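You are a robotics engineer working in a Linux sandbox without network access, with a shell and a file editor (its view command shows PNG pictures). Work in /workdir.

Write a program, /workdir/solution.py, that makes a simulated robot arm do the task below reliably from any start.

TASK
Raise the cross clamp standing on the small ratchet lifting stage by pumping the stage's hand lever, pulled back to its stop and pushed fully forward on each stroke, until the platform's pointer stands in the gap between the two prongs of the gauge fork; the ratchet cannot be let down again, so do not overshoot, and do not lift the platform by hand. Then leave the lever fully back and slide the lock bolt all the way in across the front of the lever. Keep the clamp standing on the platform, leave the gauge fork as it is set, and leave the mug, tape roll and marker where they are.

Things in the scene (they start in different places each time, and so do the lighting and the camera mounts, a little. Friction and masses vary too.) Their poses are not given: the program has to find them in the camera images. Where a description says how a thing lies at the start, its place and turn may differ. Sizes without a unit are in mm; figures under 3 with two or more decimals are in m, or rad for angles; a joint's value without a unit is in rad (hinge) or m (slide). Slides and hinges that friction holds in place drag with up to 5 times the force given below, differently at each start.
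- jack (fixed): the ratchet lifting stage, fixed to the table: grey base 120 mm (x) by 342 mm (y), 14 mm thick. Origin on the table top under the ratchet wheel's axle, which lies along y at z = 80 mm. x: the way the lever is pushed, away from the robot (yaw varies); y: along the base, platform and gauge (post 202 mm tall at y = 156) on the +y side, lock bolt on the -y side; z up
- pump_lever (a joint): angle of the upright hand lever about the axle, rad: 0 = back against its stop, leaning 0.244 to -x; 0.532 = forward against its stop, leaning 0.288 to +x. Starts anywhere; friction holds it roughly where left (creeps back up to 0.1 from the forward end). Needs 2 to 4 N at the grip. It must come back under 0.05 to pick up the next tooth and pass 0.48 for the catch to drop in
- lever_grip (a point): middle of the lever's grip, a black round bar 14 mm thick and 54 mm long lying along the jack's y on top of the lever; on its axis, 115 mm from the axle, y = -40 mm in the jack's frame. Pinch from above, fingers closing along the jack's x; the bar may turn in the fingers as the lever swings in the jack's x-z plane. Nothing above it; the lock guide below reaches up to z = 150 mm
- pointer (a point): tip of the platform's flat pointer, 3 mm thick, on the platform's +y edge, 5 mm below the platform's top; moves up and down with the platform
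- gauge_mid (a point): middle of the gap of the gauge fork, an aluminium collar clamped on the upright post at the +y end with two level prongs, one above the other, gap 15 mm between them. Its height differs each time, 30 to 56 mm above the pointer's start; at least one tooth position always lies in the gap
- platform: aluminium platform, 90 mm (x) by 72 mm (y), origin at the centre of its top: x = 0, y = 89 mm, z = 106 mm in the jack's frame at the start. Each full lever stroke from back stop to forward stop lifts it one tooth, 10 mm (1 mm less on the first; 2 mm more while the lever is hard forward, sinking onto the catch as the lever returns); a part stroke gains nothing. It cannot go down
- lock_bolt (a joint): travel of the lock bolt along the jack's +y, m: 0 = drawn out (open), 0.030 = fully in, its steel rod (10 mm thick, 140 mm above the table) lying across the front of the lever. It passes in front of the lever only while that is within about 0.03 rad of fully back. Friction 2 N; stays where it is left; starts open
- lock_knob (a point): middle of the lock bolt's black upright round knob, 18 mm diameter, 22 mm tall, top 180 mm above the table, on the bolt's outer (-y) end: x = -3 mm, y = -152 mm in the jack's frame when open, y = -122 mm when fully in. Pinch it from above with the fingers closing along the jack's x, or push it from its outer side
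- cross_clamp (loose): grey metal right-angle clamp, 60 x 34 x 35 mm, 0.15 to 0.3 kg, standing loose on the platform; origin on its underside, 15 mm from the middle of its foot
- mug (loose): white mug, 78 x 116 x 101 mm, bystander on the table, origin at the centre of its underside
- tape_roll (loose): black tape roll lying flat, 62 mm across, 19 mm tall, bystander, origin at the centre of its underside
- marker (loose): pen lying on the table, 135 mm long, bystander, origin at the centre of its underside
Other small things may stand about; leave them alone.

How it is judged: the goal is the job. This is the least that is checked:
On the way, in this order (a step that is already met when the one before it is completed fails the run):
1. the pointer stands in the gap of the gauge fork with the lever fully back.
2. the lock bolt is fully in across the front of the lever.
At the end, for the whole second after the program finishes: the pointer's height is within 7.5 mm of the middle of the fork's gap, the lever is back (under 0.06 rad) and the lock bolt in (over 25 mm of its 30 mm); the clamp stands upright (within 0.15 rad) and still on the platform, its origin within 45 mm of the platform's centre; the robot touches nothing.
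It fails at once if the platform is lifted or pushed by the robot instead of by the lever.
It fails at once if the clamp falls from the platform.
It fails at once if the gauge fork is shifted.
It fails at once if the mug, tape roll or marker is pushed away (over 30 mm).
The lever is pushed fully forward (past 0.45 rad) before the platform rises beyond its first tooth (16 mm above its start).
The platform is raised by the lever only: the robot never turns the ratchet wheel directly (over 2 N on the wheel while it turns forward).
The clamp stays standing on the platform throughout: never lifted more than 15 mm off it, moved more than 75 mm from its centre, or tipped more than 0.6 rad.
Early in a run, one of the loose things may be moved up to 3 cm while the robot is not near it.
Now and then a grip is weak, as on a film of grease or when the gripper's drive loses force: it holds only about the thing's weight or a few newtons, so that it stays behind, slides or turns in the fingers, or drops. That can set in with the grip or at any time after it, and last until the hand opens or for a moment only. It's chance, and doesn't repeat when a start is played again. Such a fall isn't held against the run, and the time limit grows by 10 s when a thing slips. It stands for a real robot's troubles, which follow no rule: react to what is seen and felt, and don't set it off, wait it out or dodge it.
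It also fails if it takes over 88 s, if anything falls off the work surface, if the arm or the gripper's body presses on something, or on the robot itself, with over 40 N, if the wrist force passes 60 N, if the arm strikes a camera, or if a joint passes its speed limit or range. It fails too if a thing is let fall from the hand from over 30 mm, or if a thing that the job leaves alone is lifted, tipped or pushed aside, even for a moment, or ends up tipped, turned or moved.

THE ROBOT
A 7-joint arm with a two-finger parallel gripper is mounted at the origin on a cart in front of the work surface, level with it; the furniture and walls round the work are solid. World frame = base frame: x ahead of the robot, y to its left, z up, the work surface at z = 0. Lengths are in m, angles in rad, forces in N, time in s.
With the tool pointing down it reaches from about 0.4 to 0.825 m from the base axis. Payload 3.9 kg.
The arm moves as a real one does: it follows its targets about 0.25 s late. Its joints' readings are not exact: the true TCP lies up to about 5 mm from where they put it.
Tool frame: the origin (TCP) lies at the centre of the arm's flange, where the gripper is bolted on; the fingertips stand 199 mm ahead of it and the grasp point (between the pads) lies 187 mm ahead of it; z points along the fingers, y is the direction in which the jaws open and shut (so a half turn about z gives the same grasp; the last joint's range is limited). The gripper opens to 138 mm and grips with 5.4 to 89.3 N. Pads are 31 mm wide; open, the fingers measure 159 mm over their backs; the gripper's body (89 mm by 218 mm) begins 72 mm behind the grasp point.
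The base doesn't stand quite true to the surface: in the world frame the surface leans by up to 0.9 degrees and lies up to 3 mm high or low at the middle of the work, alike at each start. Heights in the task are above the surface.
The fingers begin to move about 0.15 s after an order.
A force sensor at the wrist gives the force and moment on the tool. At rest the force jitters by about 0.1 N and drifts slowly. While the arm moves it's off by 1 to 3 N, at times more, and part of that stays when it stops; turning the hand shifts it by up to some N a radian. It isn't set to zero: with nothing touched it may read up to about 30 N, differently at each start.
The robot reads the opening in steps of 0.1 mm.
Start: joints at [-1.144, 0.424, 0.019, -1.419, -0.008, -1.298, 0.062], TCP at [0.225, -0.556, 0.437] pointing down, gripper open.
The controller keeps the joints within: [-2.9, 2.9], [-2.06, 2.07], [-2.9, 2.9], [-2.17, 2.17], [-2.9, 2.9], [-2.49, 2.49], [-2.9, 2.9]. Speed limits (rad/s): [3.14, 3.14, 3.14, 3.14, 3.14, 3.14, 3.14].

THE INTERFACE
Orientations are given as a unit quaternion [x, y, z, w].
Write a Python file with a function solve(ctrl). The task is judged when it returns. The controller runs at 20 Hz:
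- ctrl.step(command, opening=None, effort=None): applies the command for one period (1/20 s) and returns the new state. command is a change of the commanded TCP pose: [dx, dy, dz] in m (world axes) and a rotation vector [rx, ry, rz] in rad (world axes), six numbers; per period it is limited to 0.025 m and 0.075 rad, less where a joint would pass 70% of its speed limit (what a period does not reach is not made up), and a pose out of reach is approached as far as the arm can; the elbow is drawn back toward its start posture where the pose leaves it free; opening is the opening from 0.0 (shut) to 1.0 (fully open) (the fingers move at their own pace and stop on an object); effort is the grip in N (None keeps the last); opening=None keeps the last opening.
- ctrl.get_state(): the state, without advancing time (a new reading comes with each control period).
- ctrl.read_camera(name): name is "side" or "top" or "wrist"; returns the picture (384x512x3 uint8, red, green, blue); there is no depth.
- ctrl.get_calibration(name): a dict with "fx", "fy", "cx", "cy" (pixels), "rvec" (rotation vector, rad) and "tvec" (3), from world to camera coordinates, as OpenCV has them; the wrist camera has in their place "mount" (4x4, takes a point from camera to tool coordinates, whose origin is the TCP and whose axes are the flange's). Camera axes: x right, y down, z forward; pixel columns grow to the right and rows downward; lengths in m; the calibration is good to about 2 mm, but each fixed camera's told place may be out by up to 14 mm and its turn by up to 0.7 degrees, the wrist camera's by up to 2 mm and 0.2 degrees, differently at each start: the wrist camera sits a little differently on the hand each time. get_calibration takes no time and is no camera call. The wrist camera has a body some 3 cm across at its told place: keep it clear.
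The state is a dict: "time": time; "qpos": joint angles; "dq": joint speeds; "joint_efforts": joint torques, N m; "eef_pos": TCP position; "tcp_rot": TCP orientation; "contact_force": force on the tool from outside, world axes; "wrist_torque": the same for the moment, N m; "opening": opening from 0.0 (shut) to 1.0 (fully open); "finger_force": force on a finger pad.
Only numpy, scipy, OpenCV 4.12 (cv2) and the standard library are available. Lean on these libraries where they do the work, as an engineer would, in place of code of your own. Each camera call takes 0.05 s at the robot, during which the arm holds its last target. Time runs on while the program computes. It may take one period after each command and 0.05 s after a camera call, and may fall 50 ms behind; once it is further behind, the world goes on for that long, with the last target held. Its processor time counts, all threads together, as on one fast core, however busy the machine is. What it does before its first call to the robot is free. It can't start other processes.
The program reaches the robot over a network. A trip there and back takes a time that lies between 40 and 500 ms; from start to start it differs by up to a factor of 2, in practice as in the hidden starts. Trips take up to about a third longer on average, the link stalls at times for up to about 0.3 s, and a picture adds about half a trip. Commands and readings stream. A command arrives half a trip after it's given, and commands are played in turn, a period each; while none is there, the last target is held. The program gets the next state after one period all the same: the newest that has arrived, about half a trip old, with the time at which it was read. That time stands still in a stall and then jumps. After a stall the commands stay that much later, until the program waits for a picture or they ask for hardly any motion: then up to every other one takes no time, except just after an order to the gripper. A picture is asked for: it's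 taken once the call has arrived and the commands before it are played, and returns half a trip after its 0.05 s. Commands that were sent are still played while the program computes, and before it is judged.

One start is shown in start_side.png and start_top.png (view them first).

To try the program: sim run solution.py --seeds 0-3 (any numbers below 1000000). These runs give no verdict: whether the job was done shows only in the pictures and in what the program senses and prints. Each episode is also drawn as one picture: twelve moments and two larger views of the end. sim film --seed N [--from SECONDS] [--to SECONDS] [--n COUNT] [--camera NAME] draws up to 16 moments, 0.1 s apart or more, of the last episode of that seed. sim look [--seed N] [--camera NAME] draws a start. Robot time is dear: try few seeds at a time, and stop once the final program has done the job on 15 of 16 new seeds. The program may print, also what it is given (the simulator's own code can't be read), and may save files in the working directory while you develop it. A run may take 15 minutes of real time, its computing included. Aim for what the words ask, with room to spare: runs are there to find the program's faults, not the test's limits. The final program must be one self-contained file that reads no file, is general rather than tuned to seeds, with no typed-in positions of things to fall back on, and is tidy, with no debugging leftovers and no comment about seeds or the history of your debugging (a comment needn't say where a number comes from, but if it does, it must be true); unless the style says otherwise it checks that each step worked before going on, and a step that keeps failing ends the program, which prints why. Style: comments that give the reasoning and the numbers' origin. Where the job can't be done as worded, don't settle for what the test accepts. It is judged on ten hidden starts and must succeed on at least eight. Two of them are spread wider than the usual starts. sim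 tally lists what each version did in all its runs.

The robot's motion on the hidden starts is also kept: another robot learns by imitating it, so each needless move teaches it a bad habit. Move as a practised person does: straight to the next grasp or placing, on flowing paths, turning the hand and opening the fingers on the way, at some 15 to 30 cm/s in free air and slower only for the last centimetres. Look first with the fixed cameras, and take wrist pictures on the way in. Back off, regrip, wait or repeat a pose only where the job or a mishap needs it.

View /workdir/start_side.png

View /workdir/start_top.png

```bash
cd /workdir; ls -la; sim --help; sim run --help; sim look --help; sim film --help; nproc; python3 -c "import cv2,scipy,numpy;print(cv2.__version__,scipy.__version__,numpy.__version__)"
```

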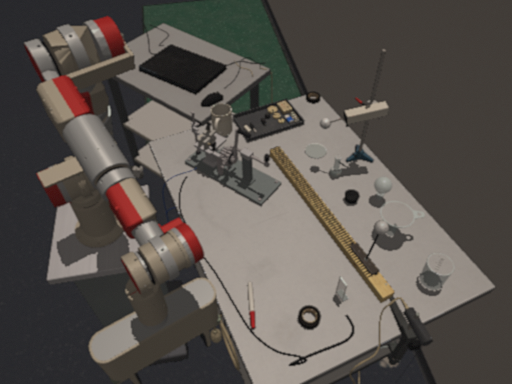

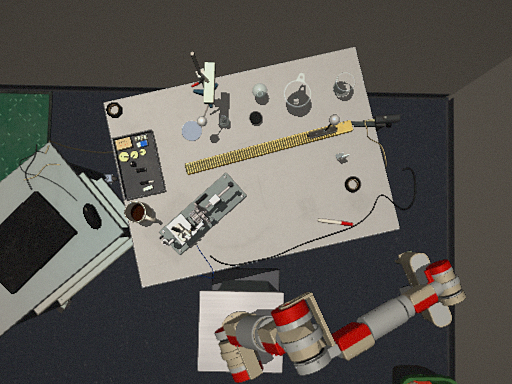

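```text
total 628
drwxr-xr-x  3 agent agent   4096 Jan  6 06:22 .
drwxr-xr-x 23 root  root    4096 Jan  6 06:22 ..
drwxr-xr-x  2 agent agent   4096 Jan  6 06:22 pics
-rw-r--r--  1 agent agent 255079 Jan  1  1970 start_side.png
-rw-r--r--  1 agent agent 369570 Jan  1  1970 start_top.png
usage: sim [-h] {run,look,film,tally} ...

positional arguments:
  {run,look,film,tally}

options:
  -h, --help            show this help message and exit
usage: sim run [-h] [--seeds SEEDS] [--film] program

positional arguments:
  program

options:
  -h, --help     show this help message and exit
  --seeds SEEDS
  --film
usage: sim look [-h] [--seed SEED] [--camera CAMERA]

options:
  -h, --help       show this help message and exit
  --seed SEED
  --camera CAMERA
usage: sim film [-h] [--seed SEED] [--from START] [--to STOP] [--n N]
                [--camera CAMERA]

options:
  -h, --help       show this help message and exit
  --seed SEED
  --from START
  --to STOP
  --n N
  --camera CAMERA
4
4.12.0 1.16.1 2.3.5
```

```bash
cd /workdir; ls pics; for s in 0 1 2 3; do sim look --seed $s; done; sim look --seed 0 --camera wrist; ls pics; sim tally
```

```text
picture: /workdir/pics/look_1.png
picture: /workdir/pics/look_2.png
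picture: /workdir/pics/look_3.png
picture: /workdir/pics/look_4.png
picture: /workdir/pics/look_5.png
look_1.png
look_2.png
look_3.png
look_4.png
look_5.png
no runs yet
```

View /workdir/pics/look_1.png

View /workdir/pics/look_2.png

View /workdir/pics/look_5.png

```bash
cd /workdir; python3 -c "
import cv2
for i in range(1,6): print(cv2.imread(f'pics/look_{i}.png').shape)
a=cv2.imread('start_top.png')[160:270,140:270];b=cv2.imread('start_side.png')[100:210,170:300]
cv2.imwrite('z.png',cv2.resize(cv2.hconcat([a,b]),None,fx=6,fy=6,interpolation=cv2.INTER_CUBIC))"
```

View /workdir/z.png

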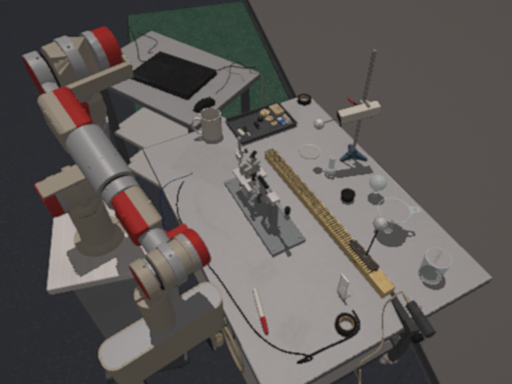

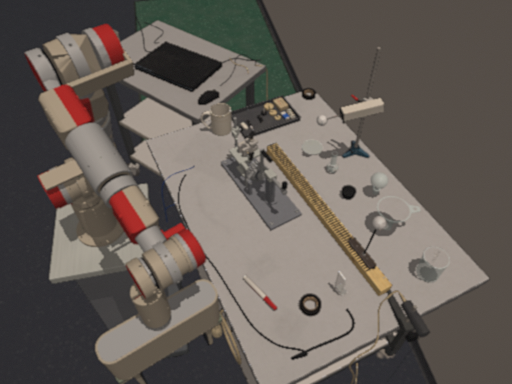

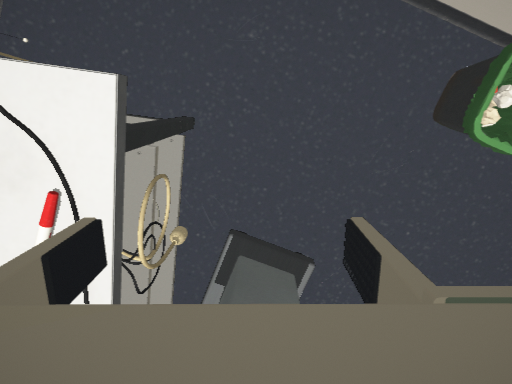

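```text
(384, 512, 3)
(384, 512, 3)
(384, 512, 3)
(384, 512, 3)
(384, 512, 3)
```

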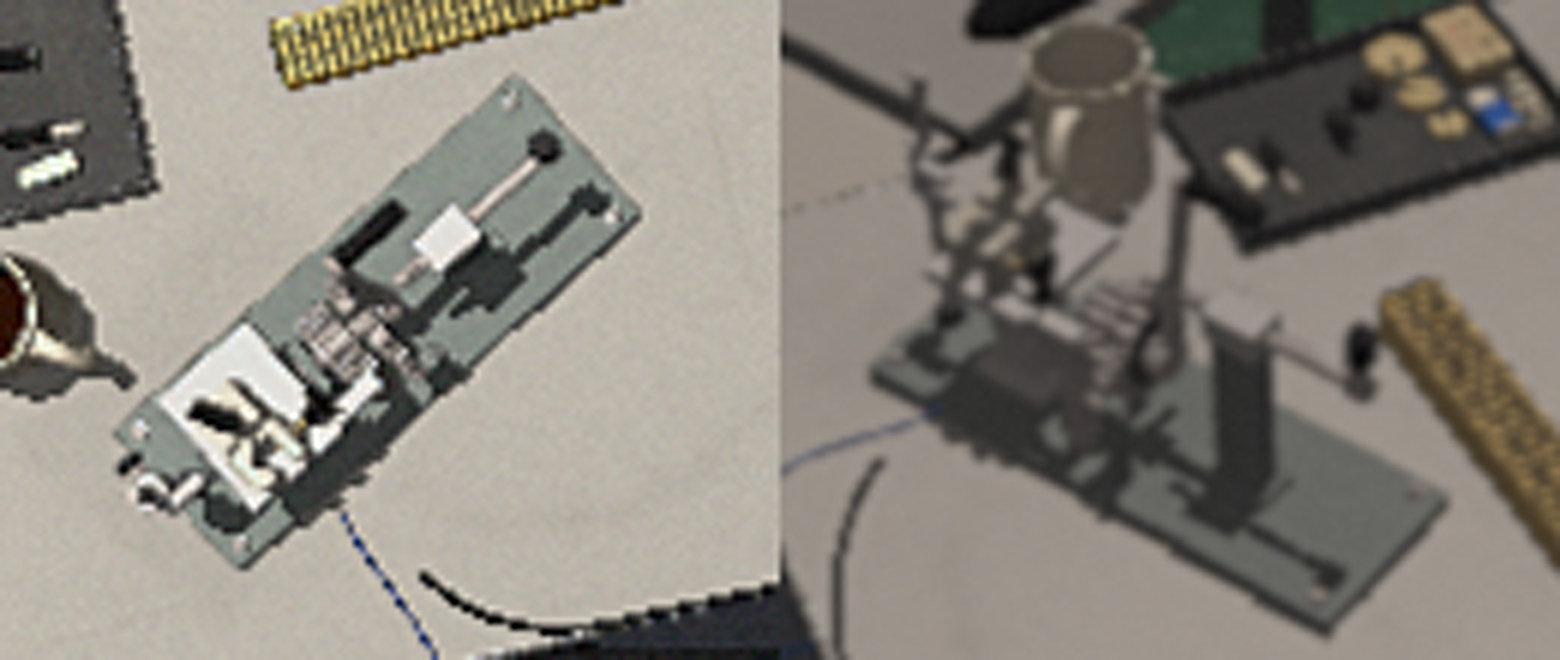

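```bash
cd /workdir; mkdir -p d; cat > probe.py <<'E'
import numpy as np, cv2, pickle, time, os
def solve(ctrl):
    s=ctrl.get_state(); print(s)
    out={}
    for n in ('top','side','wrist'):
        c=ctrl.get_calibration(n); print(n,c)
        out[n]=(c,ctrl.read_camera(n)); print(ctrl.get_state()['time'])
    out['s']=s
    i=len([f for f in os.listdir('/workdir/d') if f.startswith('p')])
    pickle.dump(out,open(f'/workdir/d/p{i}_{os.getpid()}.pkl','wb'))
E
sim run probe.py --seeds 0; ls d
```

```text
seed 0: ran (2.11 s)
  peaks (forces smoothed over 0.04 s; joint_speed as a share of its limit): {'wrist_N': 2.99, 'joint_speed': 0.02}
  printed:
    {'time': 0.0, 'qpos': array([-1.14635948,  0.43338097,  0.02596033, -1.42751237, -0.00534531,
           -1.29619011,  0.06496662]), 'dq': array([-0.00267411, -0.03215362, -0.00695411,  0.03764261, -0.01487918,
           -0.01277614, -0.00399324]), 'joint_efforts': array([-1.90489405e-02, -2.79807434e+01, -1.58421250e+00,  1.21447358e+01,
           -9.43548122e-01, -1.83066589e-01,  6.19732527e-02]), 'eef_pos': array([ 0.22740948, -0.5555939 ,  0.42830667]), 'tcp_rot': array([ 0.82918629, -0.5589122 , -0.00517296, -0.00636312]), 'contact_force': array([  7.15203386,  13.69398292, -22.93408908]), 'wrist_torque': array([ 0.43010096, -0.029004  ,  0.11440782]), 'finger_force': 0.0, 'opening': 1.0000436109899693}
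    top {'fx': 458.8999256840684, 'fy': 458.8999256840684, 'cx': 256.2716573262379, 'cy': 194.7247768696288, 'rvec': array([ 2.18867055, -2.19548351,  0.05570713]), 'tvec': array([-0.01181113,  0.5237226 ,  1.70671134])}
    0.1917
    side {'fx': 432.03510299138065, 'fy': 432.03510299138065, 'cx': 255.06726122998117, 'cy': 188.7526190527791, 'rvec': array([ 2.38894223, -0.28893283,  0.07332021]), 'tvec': array([-0.48231123,  0.15013681,  1.36361577])}
    0.475
    wrist {'fx': 330.2190744732567, 'fy': 330.2190744732567, 'cx': 259.1726170669126, 'cy': 192.56279666062466, 'mount': array([[-3.75974801e-04, -9.69021885e-01, -2.46974584e-01,
             7.23455118e-02],
           [ 9.99999625e-01, -5.56923023e-04,  6.62804789e-04,
             2.11144010e-02],
           [-7.79818178e-04, -2.46974243e-01,  9.69021731e-01,
             2.05442049e-02],
           [ 0.00000000e+00,  0.00000000e+00,  0.00000000e+00,
             1.00000000e+00]])}
    0.7167
1 run
p0_989.pkl
```

```bash
cd /workdir; mkdir -p tops; for s in $(seq 0 23); do f=$(sim look --seed $s --camera top | awk '{print $2}'); cp $f tops/t$s.png; done; python3 -c "
import cv2,numpy as np
ims=[cv2.imread(f'tops/t{s}.png')[110:310,100:400] for s in range(24)]
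cv2.imwrite('z.png',cv2.vconcat([cv2.hconcat(ims[i*5:i*5+5]) for i in range(4)]))"
```

View /workdir/z.png

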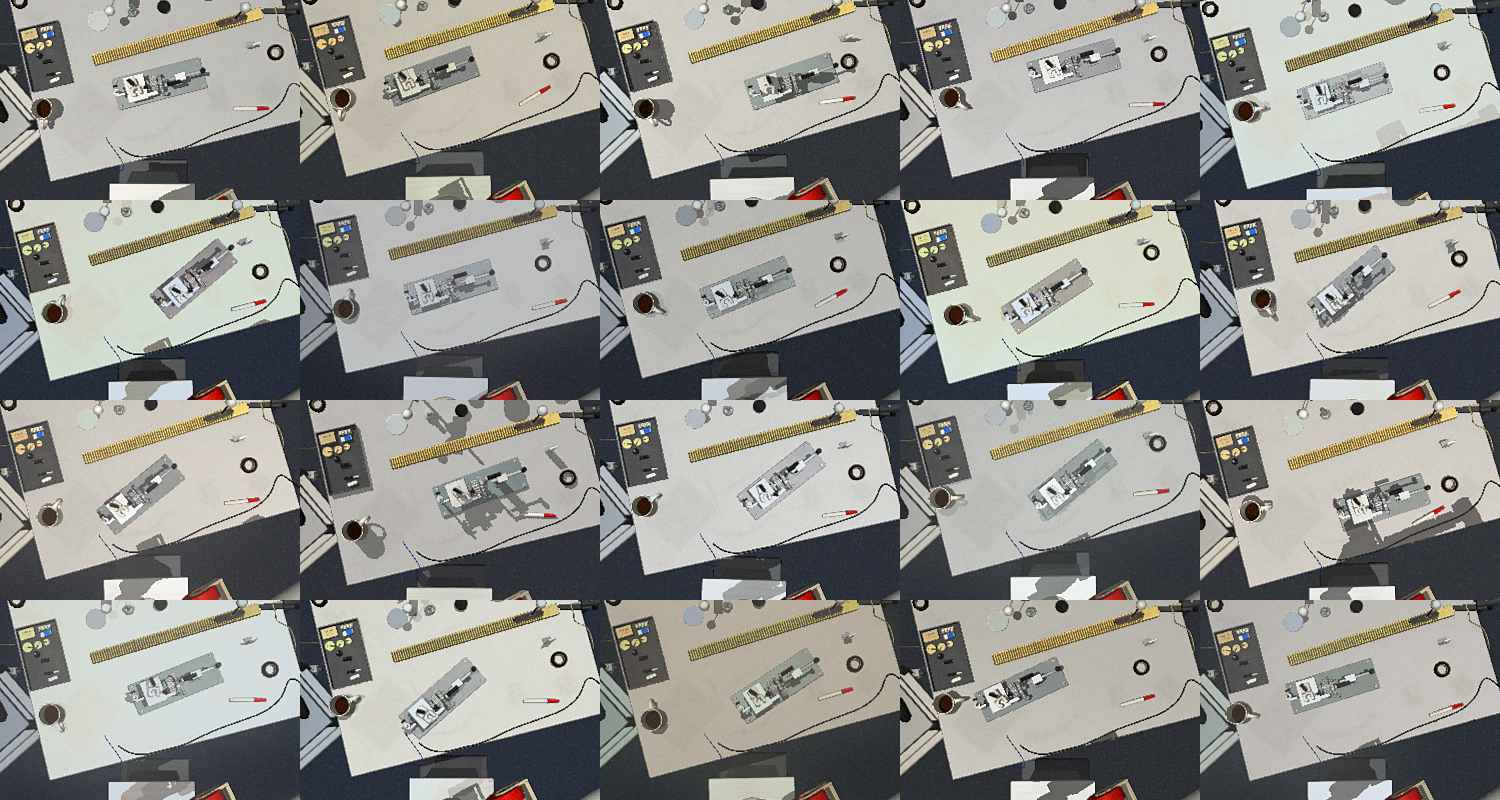

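```bash
cd /workdir; python3 -c "
import cv2,numpy as np,pickle,glob
o=pickle.load(open(glob.glob('d/p0*')[0],'rb'))
im=o['top'][1][:,:,::-1]
cv2.imwrite('z.png',cv2.resize(im[150:240,200:330],None,fx=10,fy=10,interpolation=cv2.INTER_CUBIC))
for n in('top','side'):
  c=o[n][0];R=cv2.Rodrigues(c['rvec'])[0];print(-R.T@c['tvec'])
"
```

View /workdir/z.png

```text
[ 0.4300734  -0.01949055  1.73261232]
[ 0.31607533 -0.90005053  1.09755118]
```

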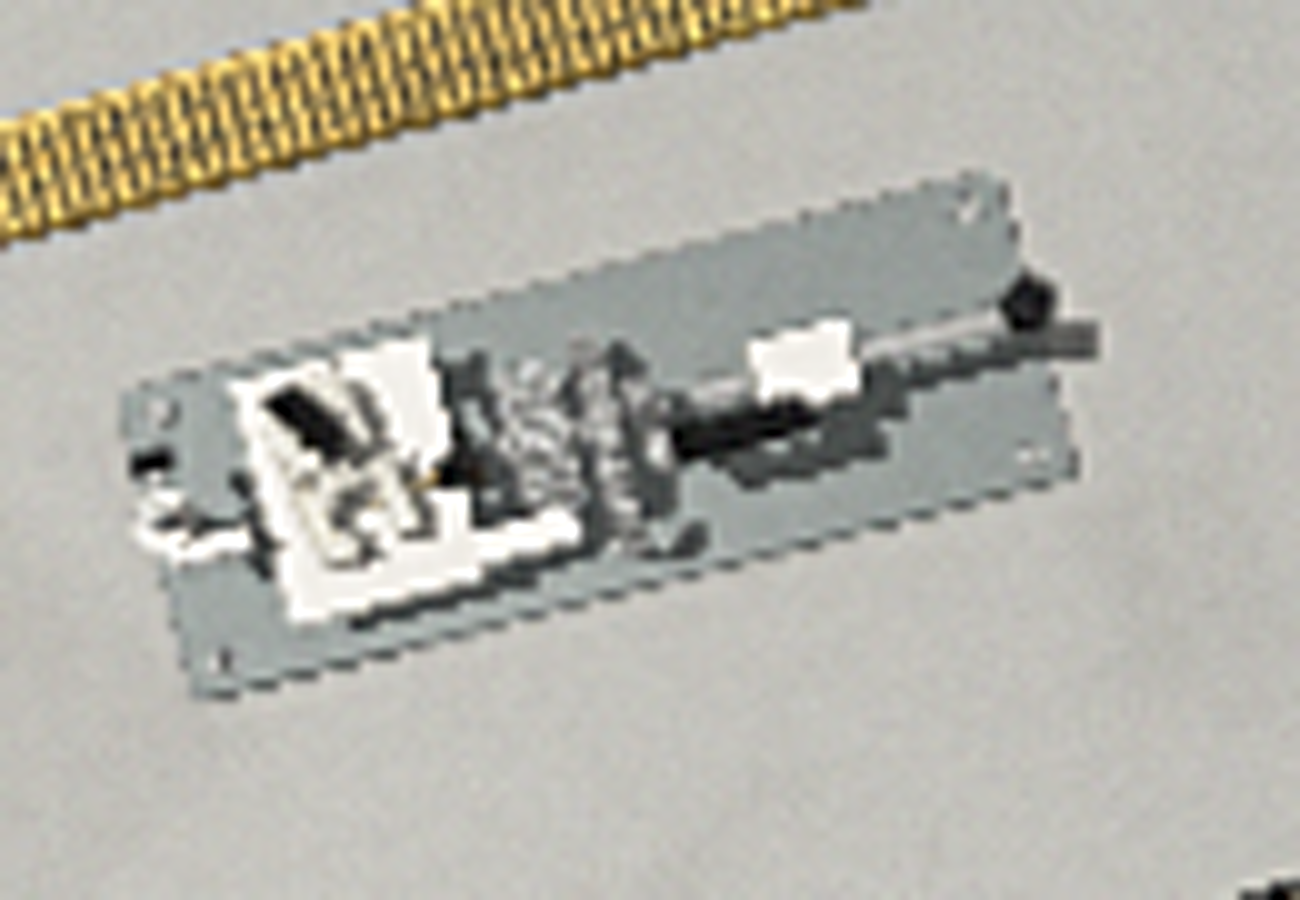

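```bash
cd /workdir; cat > c.py <<'E'
import cv2,numpy as np,pickle,glob
o=pickle.load(open(glob.glob('d/p0*')[0],'rb'))
c=o['top'][0];R=cv2.Rodrigues(c['rvec'])[0];C=-R.T@c['tvec']
def bp(u,v,z):
    u=200+u/10-.5;v=150+v/10-.5
    d=R.T@np.array([(u-c['cx'])/c['fx'],(v-c['cy'])/c['fy'],1]);return C+d*(z-C[2])/d[2]
P=[bp(*p,.014) for p in[(115,390),(1000,168),(1082,478),(197,703)]]
print(np.array(P)); k=bp(1028,302,.175);print(k)
y=P[0]+P[3]-P[1]-P[2];print(np.linalg.norm(y)/2);y/=np.linalg.norm(y);x=np.array([y[1],-y[0],0]);print(np.arctan2(x[1],x[0]))
O=k+.152*y+.003*x;print(O)
for p in P: print((p-O)@x,(p-O)@y)
E
python3 c.py
```

```text
[[ 0.54764852  0.15647733  0.014     ]
 [ 0.63026695 -0.17638666  0.014     ]
 [ 0.51341138 -0.2061601   0.014     ]
 [ 0.4302051   0.12551609  0.014     ]]
[ 0.56564392 -0.17084414  0.175     ]
0.34245856906990507
0.2445390981422555
[ 0.53175408 -0.02263996  0.175     ]
0.0587875038047445 0.16994018975173508
0.05835853759242894 -0.1730234502666499
-0.06222888750402623 -0.17361929359874476
-0.06265785371634178 0.16833420452268053
```

```bash
cd /workdir; cat > survey.py <<'E'
import numpy as np, cv2, pickle
from scipy.spatial.transform import Rotation as Ro
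def solve(ctrl):
    s=ctrl.get_state(); log=[]; shots=[]
    P=[s['eef_pos'].copy(),Ro.from_quat(s['tcp_rot'])]
    O=np.array([.5318,-.0226,0]);J=Ro.from_euler('z',.2445)
    def step(c):
        s=ctrl.step(c); log.append((P[0].copy(),P[1].as_quat(),s)); return s
    def go(g,yaw,tilt,roll=0):
        R=J*Ro.from_euler('z',yaw,degrees=True)*Ro.from_euler('x',180,degrees=True)*Ro.from_euler('y',-tilt,degrees=True)*Ro.from_euler('x',roll,degrees=True)
        p=O+J.apply(np.array(g)/1000)-R.apply([0,0,.187])
        dp=p-P[0];dr=(R*P[1].inv()).as_rotvec()
        n=int(max(np.linalg.norm(dp)/.011,np.linalg.norm(dr)/.035,12))
        u=(1-np.cos(np.linspace(0,np.pi,n+1)))/2
        for d in np.diff(u):
            P[0]=P[0]+dp*d;P[1]=Ro.from_rotvec(dr*d)*P[1]
            step(np.r_[dp*d,dr*d])
        for i in range(10): step(np.zeros(6))
        im=ctrl.read_camera('wrist');s=ctrl.get_state()
        print(g,yaw,tilt,np.round((s['eef_pos']-p)*1000,1),np.round((Ro.from_quat(s['tcp_rot'])*R.inv()).as_rotvec(),4),np.round(s['qpos'],2))
        shots.append((im,s))
    go((0,-120,290),-90,0)
    go((0,-40,260),-90,0)
    go((0,-60,250),-90,20)
    go((0,-20,250),-90,35)
    go((0,70,240),-90,35)
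    go((20,110,240),-45,30)
    go((40,130,235),0,30)
    go((40,0,245),0,25)
    go((30,-100,245),0,25)
    go((0,140,240),0,0,-30)
    go((20,150,240),45,25)
    go((0,150,240),90,20)
    go((0,40,245),90,0)
    go((0,-40,245),90,-15)
    pickle.dump(dict(log=log,shots=shots,cal=ctrl.get_calibration('wrist')),open('/workdir/d/survey0.pkl','wb'))
E
sim run survey.py --seeds 0; python3 -c "
import cv2,numpy as np,pickle
o=pickle.load(open('d/survey0.pkl','rb'))
ims=[s[0][:310,:,::-1] for s in o['shots']]
for i,m in enumerate(ims): cv2.imwrite(f'd/s{i}.png',cv2.resize(m,None,fx=3,fy=3,interpolation=cv2.INTER_CUBIC))
ims+=[ims[0]*0]
cv2.imwrite('z.png',cv2.vconcat([cv2.hconcat(ims[i*3:i*3+3]) for i in range(5)]))"
```

View /workdir/z.png

```text
seed 0: ran (26.3 s)
  peaks (forces smoothed over 0.04 s; joint_speed as a share of its limit): {'wrist_N': 5.19, 'joint_speed': 0.34}
  printed:
    (0, -120, 290) -90 0 [-2.3 -0.9  8.9] [-0.0177  0.0011 -0.0009] [-0.29  0.34  0.14 -1.42 -0.07 -1.38  1.19]
    (0, -40, 260) -90 0 [-2.4 -0.8  9.3] [-0.0167  0.0005 -0.    ] [-0.13  0.29  0.11 -1.56 -0.05 -1.29  1.31]
    (0, -60, 250) -90 20 [-0.8  5.   9. ] [-0.0162 -0.0023  0.0152] [-0.35  0.42  0.13 -1.42  0.24 -1.47  1.04]
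    (0, -20, 250) -90 35 [-2.5 -2.1  9.2] [-0.0175 -0.001  -0.0001] [-0.44  0.48  0.18 -1.41  0.42 -1.58  0.99]
    (0, 70, 240) -90 35 [-2.6 -4.8  8.9] [-0.0168 -0.0003 -0.0041] [-0.34  0.4   0.19 -1.56  0.47 -1.45  1.06]
    (20, 110, 240) -45 30 [-2.2 -1.9  8.9] [-0.0136 -0.012   0.0014] [-0.14  0.54  0.32 -1.32  0.16 -1.7   0.7 ]
    (40, 130, 235) 0 30 [-2.1 -1.   9. ] [-0.0016 -0.0168  0.0021] [ 0.08  0.65  0.34 -1.18 -0.13 -1.85  0.16]
    (40, 0, 245) 0 25 [-2.1  3.6  8.5] [ 0.0013 -0.0152  0.0087] [-0.03  0.62  0.21 -1.16 -0.16 -1.79 -0.09]
    (30, -100, 245) 0 25 [-1.9  0.9  9.1] [-0.0002 -0.0169  0.0064] [-0.13  0.67  0.14 -1.08 -0.2  -1.8  -0.26]
    (0, 140, 240) 0 0 [-2.1 -0.9  9.3] [-0.0011 -0.0154  0.0061] [ 0.61  0.33 -0.03 -1.73 -0.51 -1.29  0.54]
    (20, 150, 240) 45 25 [-2.1 -1.4  8.8] [ 0.012  -0.012   0.0014] [ 0.39  0.5   0.09 -1.41 -0.26 -1.6  -0.51]
    (0, 150, 240) 90 20 [-1.7 -0.6  9.1] [ 0.014  -0.0013  0.0026] [ 0.46  0.28  0.07 -1.72 -0.36 -1.26 -1.15]
    (0, 40, 245) 90 0 [-3.5  5.3  9. ] [ 0.0163 -0.0012  0.0107] [ 0.11  0.27 -0.01 -1.63  0.02 -1.24 -1.73]
    (0, -40, 245) 90 -15 [-2.6 -3.2  8.9] [ 0.0147 -0.0011 -0.0031] [-0.22  0.39  0.01 -1.47  0.25 -1.41 -2.07]
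seed 0 drawn, picture: /workdir/pics/film_2_0.png
1 run
```

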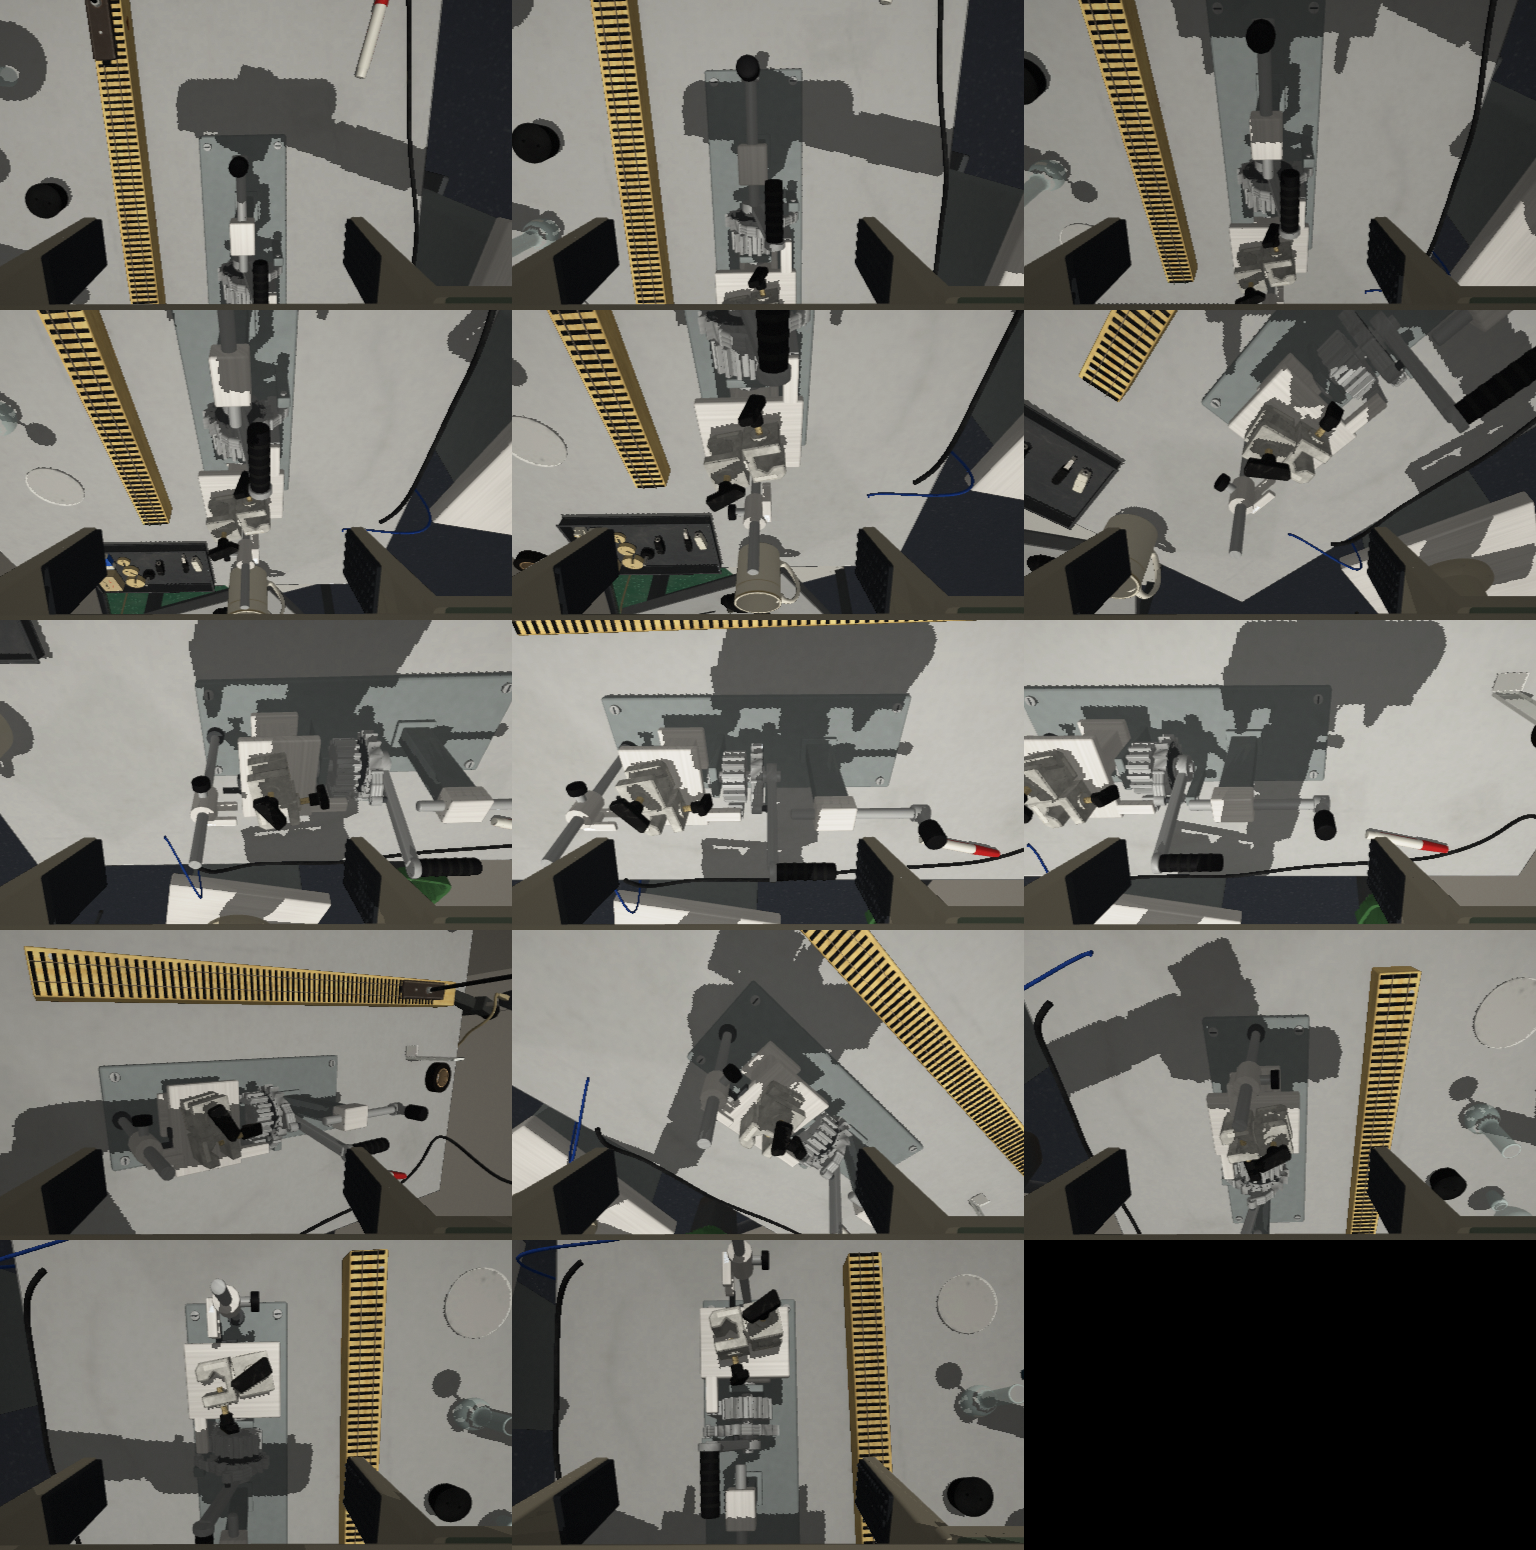

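View /workdir/d/s6.png

View /workdir/d/s7.png

View /workdir/d/s12.png

View /workdir/d/s5.png

```bash
cd /workdir; python3 -c "import matplotlib" ; cat > c.py <<'E'
import numpy as np,pickle
o=pickle.load(open('d/survey0.pkl','rb'))
np.set_printoptions(precision=1,suppress=True,linewidth=200)
for i,(p,q,s) in enumerate(o['log'][:150]):
    if i%2==0: print(i,round(s['time'],3),p*1000,(s['eef_pos']-p)*1000,s['contact_force'])
E
python3 c.py
```

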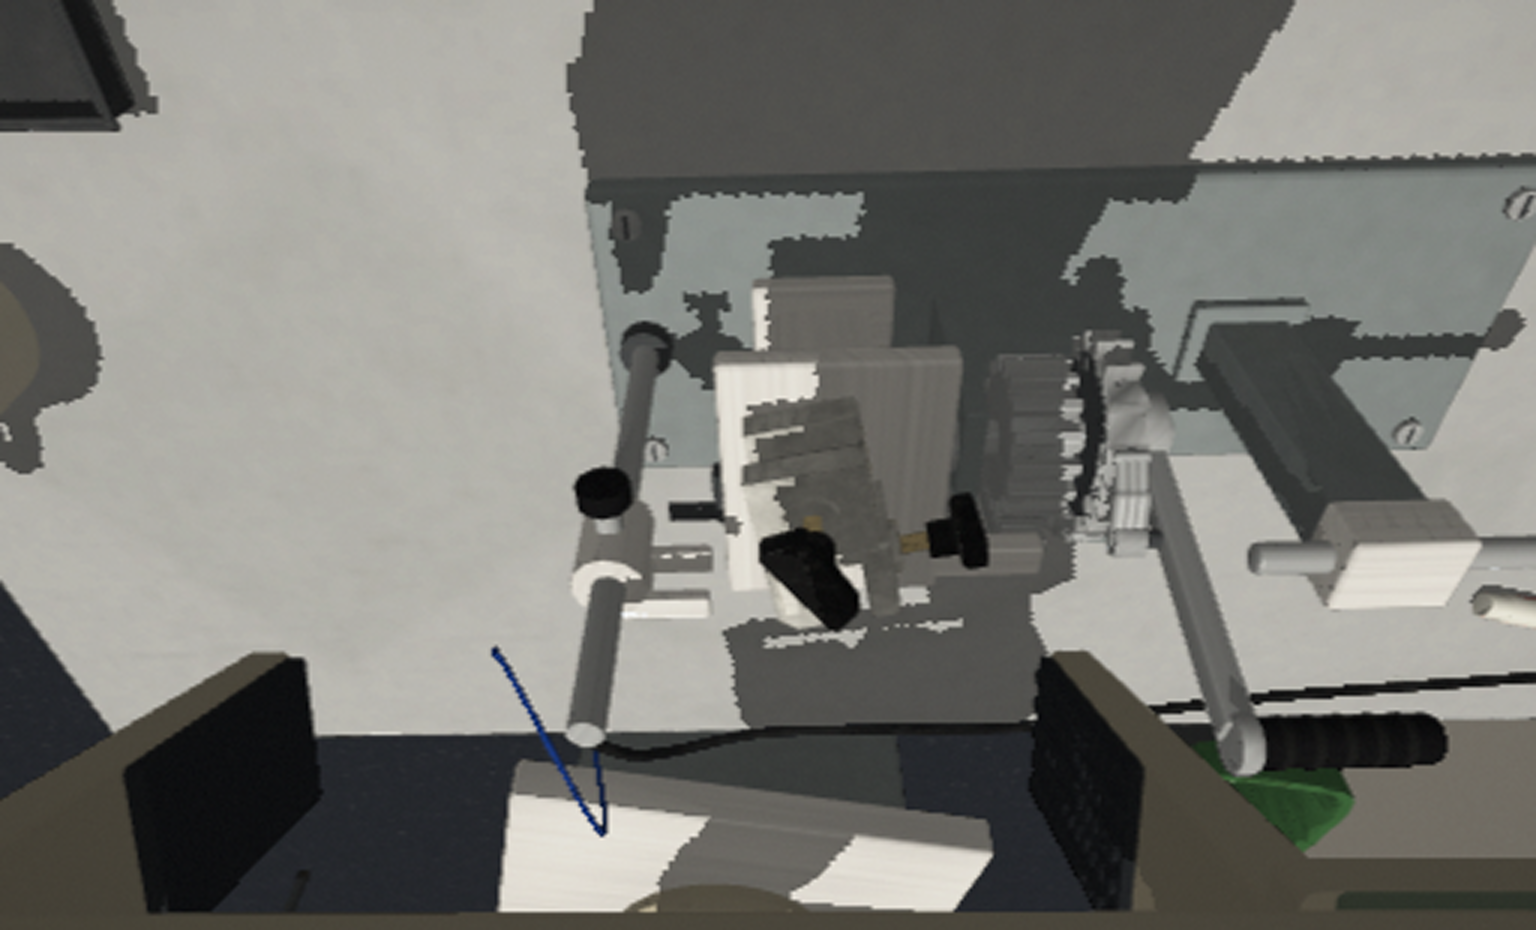

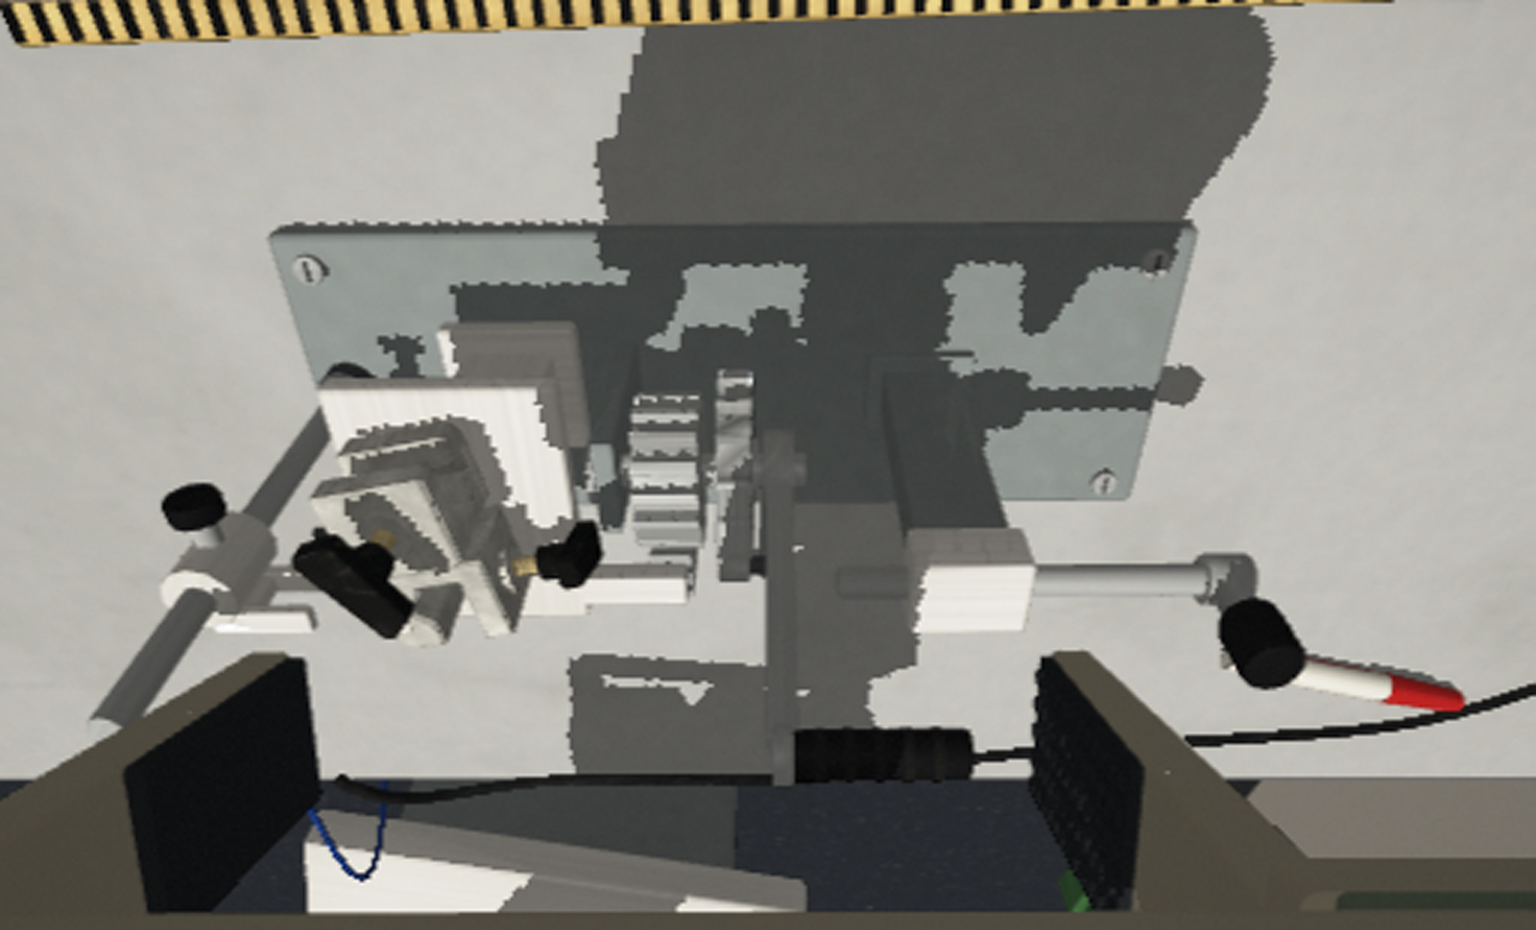

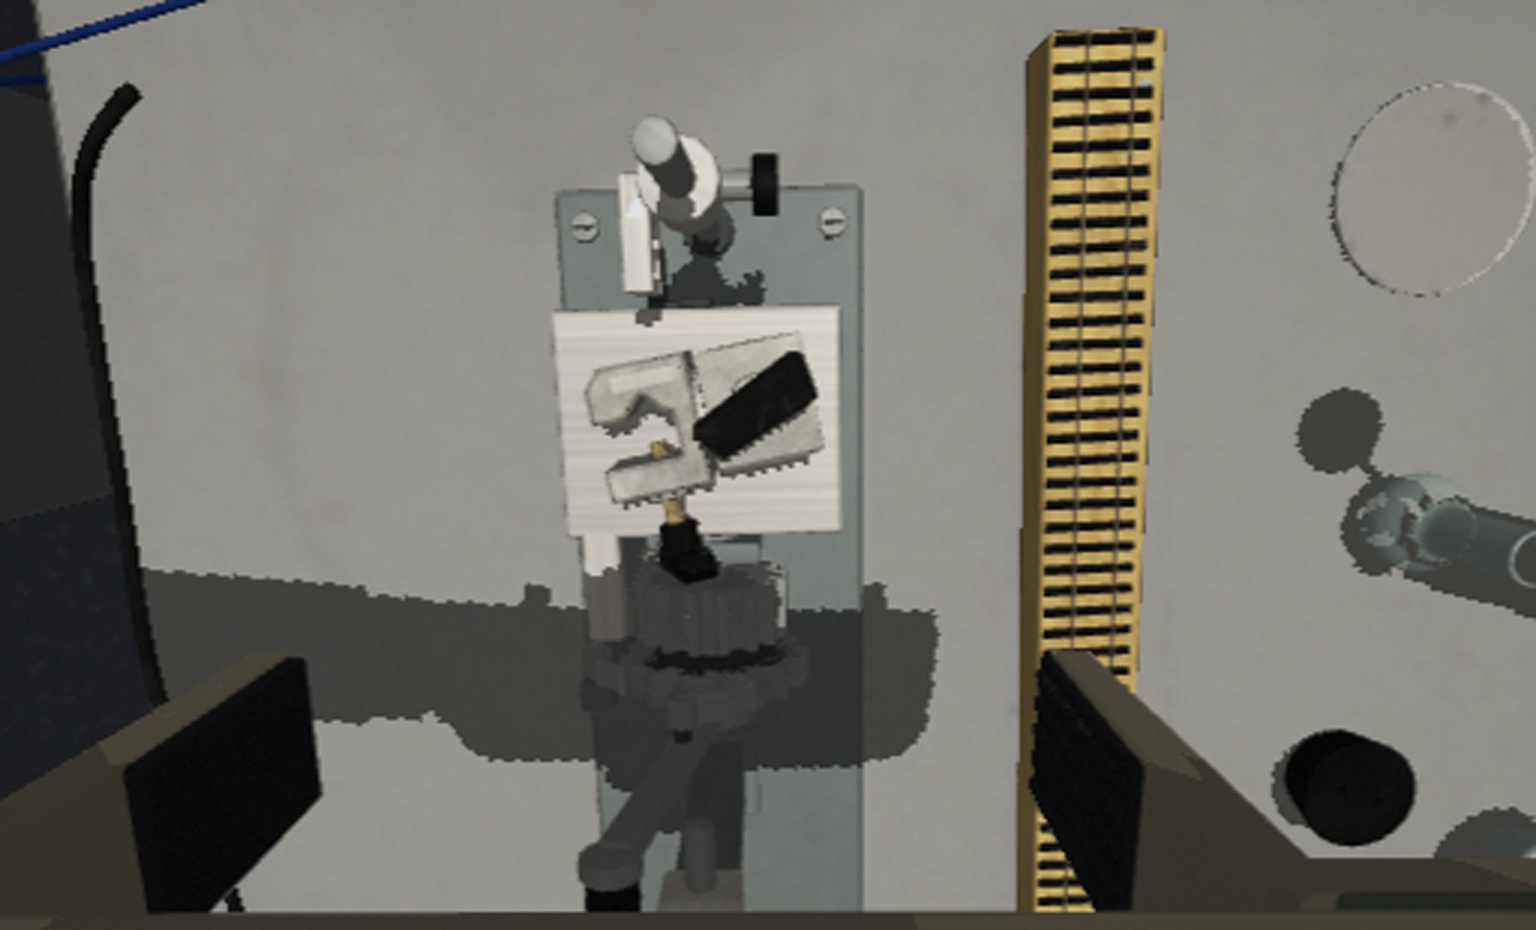

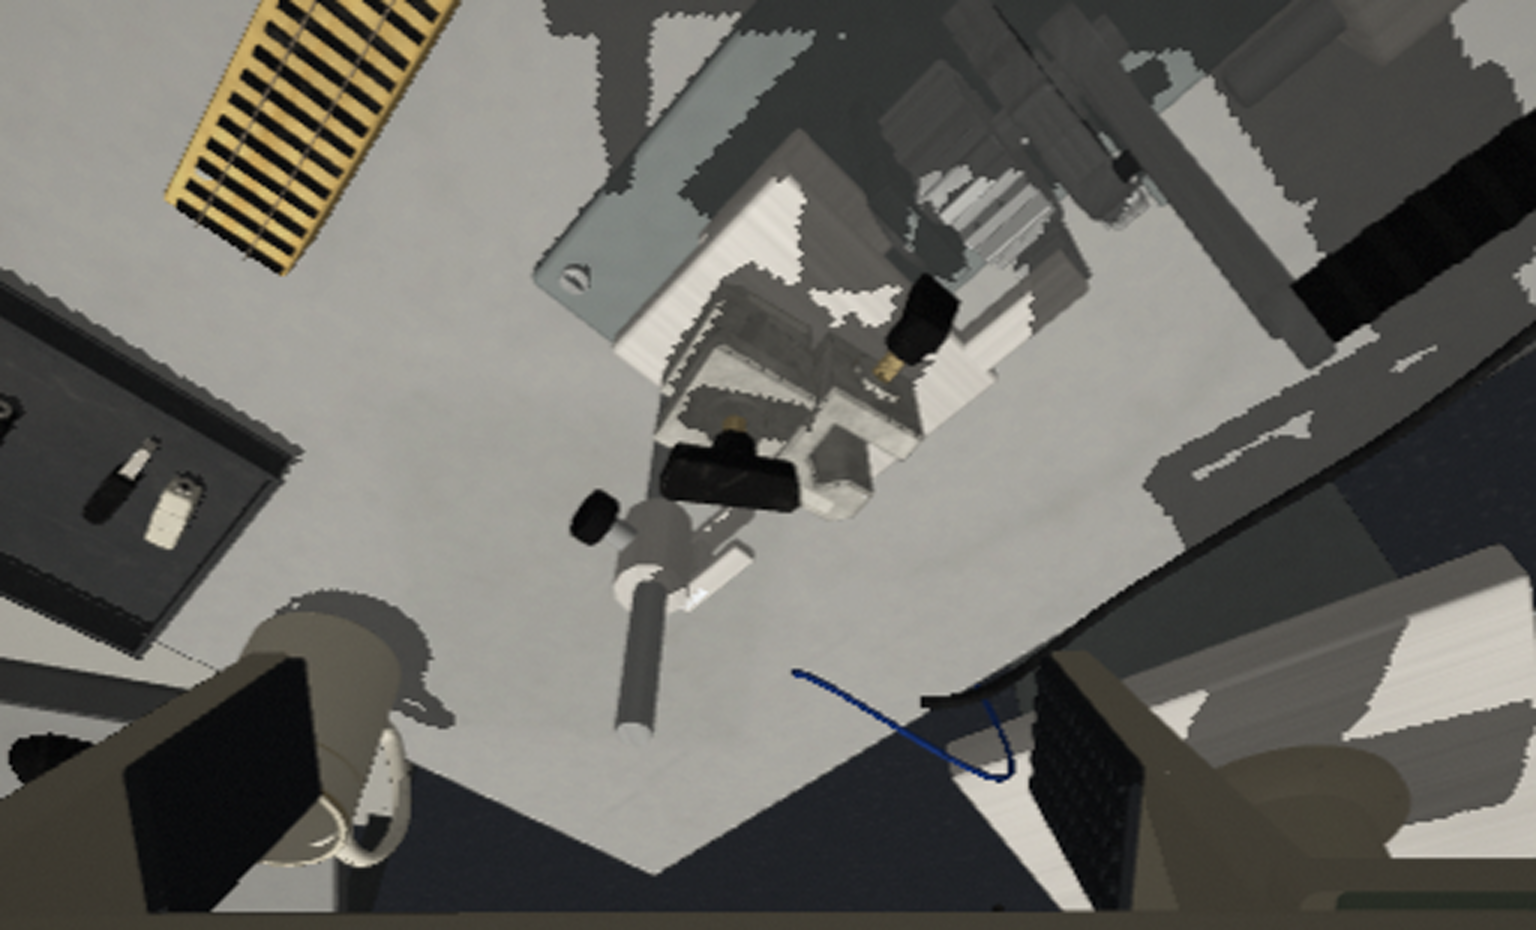

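```text
0 0.0 [ 227.8 -555.1  428.4] [-0.4 -0.4 -0.1] [  7.2  13.7 -22.9]
2 0.083 [ 230.6 -551.6  428.8] [-3.1 -4.2 -1.7] [  7.7  12.8 -25.9]
4 0.183 [ 236.3 -544.5  429.6] [ -8.9 -11.2  -1.3] [  6.6  13.7 -22.7]
6 0.267 [ 244.6 -534.1  430.8] [-17.2 -21.6  -3.2] [  6.8  13.4 -25.8]
8 0.358 [ 255.5 -520.5  432.4] [-27.9 -34.8  -4.2] [  6.7  13.8 -26. ]
10 0.483 [ 268.8 -503.9  434.3] [-37.5 -47.1  -0.3] [  7.2  13.1 -23.8]
12 0.583 [ 284.2 -484.6  436.6] [-47.2 -58.4   0.1] [  5.4  13.4 -25.6]
14 0.683 [ 301.5 -463.   439.1] [-56.4 -69.4   0. ] [  5.2  13.5 -24.7]
16 0.75 [ 320.4 -439.4  441.9] [-68.3 -84.2  -1.2] [  5.4  12.3 -24.1]
18 0.883 [ 340.5 -414.3  444.8] [-72.3 -88.6  -1.1] [  6.   12.3 -25.3]
20 0.983 [ 361.6 -387.9  447.9] [-79.2 -96.5  -1.7] [  5.7  12.2 -25.8]
22 1.067 [ 383.2 -360.9  451.1] [ -86.5 -106.1   -2.6] [  6.7  14.6 -24.7]
24 1.175 [ 405.  -333.7  454.2] [ -88.1 -108.6   -2.8] [  7.2  12.4 -24.6]
26 1.283 [ 426.7 -306.7  457.4] [ -88.  -109.1   -2.7] [  5.6  13.5 -24.4]
28 1.358 [ 447.7 -280.4  460.5] [ -93.2 -116.4   -3.5] [  7.   15.7 -26. ]
30 1.475 [ 467.9 -255.2  463.4] [ -88.4 -110.9   -2.8] [  7.2  13.8 -24.4]
32 1.592 [ 486.8 -231.6  466.2] [ -82.1 -103.3   -1.9] [  7.   14.5 -23.7]
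34 1.658 [ 504.1 -210.   468.7] [ -85.6 -106.6   -3.3] [  7.9  13.3 -23.8]
36 1.783 [ 519.5 -190.7  471. ] [-76.6 -90.8  -4.7] [  5.3  14.5 -26.4]
38 1.875 [ 532.8 -174.1  472.9] [-72.5 -82.4  -1.7] [  8.4  14.6 -24.5]
40 1.958 [ 543.7 -160.5  474.5] [-68.7 -76.9   0.2] [  8.4  12.2 -24.8]
42 2.067 [ 552.  -150.1  475.7] [-58.6 -63.3   2.1] [  7.7  13.  -25.3]
44 2.175 [ 557.6 -143.   476.5] [-47.9 -49.2   3.8] [  6.5  13.9 -24.7]
46 2.275 [ 560.5 -139.5  476.9] [-37.5 -35.7   5.4] [  8.2  14.3 -24.2]
48 2.342 [ 560.8 -139.   477. ] [-30.3 -26.4   6.5] [  8.1  14.5 -25. ]
50 2.458 [ 560.8 -139.   477. ] [-19.1 -12.8   8.2] [  7.2  14.3 -25. ]
52 2.575 [ 560.8 -139.   477. ] [-10.5  -5.    9. ] [  7.7  13.5 -24.5]
54 2.675 [ 560.8 -139.   477. ] [-6.  -1.4  9. ] [  7.7  13.9 -25.1]
56 2.758 [ 560.8 -139.   477. ] [-3.7  0.5  8.9] [  8.   14.3 -25.3]
58 3.192 [ 560.5 -137.7  476.5] [-2.  -2.2  9.4] [  7.8  13.3 -25. ]
60 3.283 [ 558.  -127.7  472.6] [  0.6 -12.2  13.3] [  7.7  13.4 -24.8]
62 3.375 [ 553.7 -110.3  465.9] [  4.9 -29.5  20. ] [  7.6  13.2 -24.9]
64 3.45 [548.7 -90.2 458.1] [  9.9 -49.1  27.8] [  7.3  13.3 -24.5]
66 3.583 [544.3 -72.8 451.4] [ 14.3 -64.3  32.1] [  9.2  12.8 -24.2]
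68 3.675 [541.8 -62.7 447.5] [ 12.5 -68.9  30.1] [  6.3  12.1 -25.1]
70 3.783 [541.5 -61.4 447. ] [  8.4 -50.8  24.7] [  7.3  12.4 -23.9]
72 3.875 [541.5 -61.4 447. ] [  6.3 -28.9  19.4] [  8.5  15.3 -24. ]
74 3.983 [541.5 -61.4 447. ] [ 3.7 -5.6 14.3] [  7.   20.  -24.5]
76 4.058 [541.5 -61.4 447. ] [ 1.4 -2.5 12.2] [  7.3  13.6 -24.2]
78 4.183 [541.5 -61.4 447. ] [-0.9  0.9 10.2] [  7.4  13.8 -25.1]
80 4.617 [541.8 -62.8 446.6] [-2.9  0.6  9.7] [  7.4  13.3 -24.9]
82 4.708 [544.5 -73.3 443.9] [-5.6 11.2 12.5] [  7.4  13.3 -24.8]
84 4.792 [549.  -91.6 439.1] [-10.2  29.5  17.2] [  7.3  13.3 -24.9]
86 4.9 [ 554.3 -112.7  433.6] [-15.7  50.4  22.5] [  7.6  13.5 -24.7]
88 5.0 [ 558.8 -130.9  428.8] [-20.5  65.5  25.7] [  7.6  14.  -24.6]
90 5.108 [ 561.5 -141.5  426.1] [-20.3  63.7  25. ] [  6.3  14.1 -25.2]
92 5.208 [ 561.8 -142.9  425.7] [-16.4  47.4  21. ] [  7.   12.4 -24.9]
94 5.308 [ 561.8 -142.9  425.7] [-11.8  29.1  16.2] [  7.8  12.8 -25.5]
96 5.408 [ 561.8 -142.9  425.7] [-8.8 11.9 12.1] [  7.3  14.4 -25.5]
98 5.508 [ 561.8 -142.9  425.7] [-9.2 -4.2 10.1] [  6.7  12.8 -23.9]
100 5.6 [ 561.8 -142.9  425.7] [-7.7 -7.6  9.6] [  7.2  12.6 -23.8]
102 6.017 [ 561.8 -142.9  425.3] [-1.3  3.1  9.4] [  7.4  13.9 -24.1]
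104 6.125 [ 561.9 -143.3  422.4] [-2.1  0.1 12.2] [  7.3  13.7 -24.5]
106 6.233 [ 562.1 -144.1  417.4] [-2.9 -1.5 17.2] [  7.3  12.8 -24.2]
108 6.333 [ 562.3 -144.9  411.5] [-3.3 -1.1 22.5] [  7.2  13.  -23.6]
110 6.425 [ 562.5 -145.6  406.5] [-3.4  0.1 25.7] [  6.7  13.  -24.6]
112 6.525 [ 562.6 -146.   403.6] [-2.9  2.1 25.7] [  6.8  11.9 -24.1]
114 6.625 [ 562.6 -146.1  403.2] [-1.9  4.8 21.6] [  6.9  14.2 -23.8]
116 6.725 [ 562.6 -146.1  403.2] [-1.7  3.8 16.7] [  7.9  13.1 -23.7]
118 6.817 [ 562.6 -146.1  403.2] [-1.9  1.9 12.9] [  7.5  13.2 -24.4]
120 6.925 [ 562.6 -146.1  403.2] [-2.6 -0.8 10.4] [  7.1  13.8 -23.3]
122 7.025 [ 562.6 -146.1  403.2] [-3.3 -3.4  9.5] [  7.3  13.2 -23.9]
124 7.417 [ 562.2 -144.6  403. ] [-1.8 -2.3  9.4] [  7.1  13.2 -23.7]
126 7.533 [ 559.4 -133.3  401.7] [  1.8 -10.8  10.7] [  7.8  13.6 -23.8]
128 7.633 [ 554.5 -113.7  399.5] [  7.1 -29.2  13. ] [  8.1  13.5 -24.3]
130 7.717 [548.9 -91.1 396.9] [ 12.5 -52.5  15.6] [  7.6  13.5 -23.9]
132 7.825 [544.  -71.5 394.6] [ 15.7 -71.4  14.9] [  8.2  13.4 -24.6]
134 7.908 [541.2 -60.2 393.4] [ 15.1 -74.7  13.9] [  7.2  12.7 -22.9]
136 8.025 [540.8 -58.8 393.2] [ 11.2 -51.   13.2] [  7.3  13.6 -24.7]
138 8.1 [540.8 -58.8 393.2] [  8.1 -34.7  12.1] [  7.5  13.3 -23.2]
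140 8.225 [540.8 -58.8 393.2] [ 4.3 -8.6 10.8] [  6.8  14.6 -22.9]
142 8.3 [540.8 -58.8 393.2] [ 2.3 -0.6 10.4] [  7.1  15.6 -23.1]
144 8.417 [540.8 -58.8 393.2] [-0.5 -1.4  9.4] [  6.8  13.6 -23.5]
146 8.842 [541.1 -58.2 393.2] [-2.8 -4.2  8.8] [  7.2  13.3 -24.1]
148 8.908 [543.7 -54.3 393.6] [-5.2 -6.8  8.5] [  7.5  13.  -23.7]
Traceback (most recent call last):
  File "<string>", line 1, in <module>
    import matplotlib
ModuleNotFoundError: No module named 'matplotlib'
```

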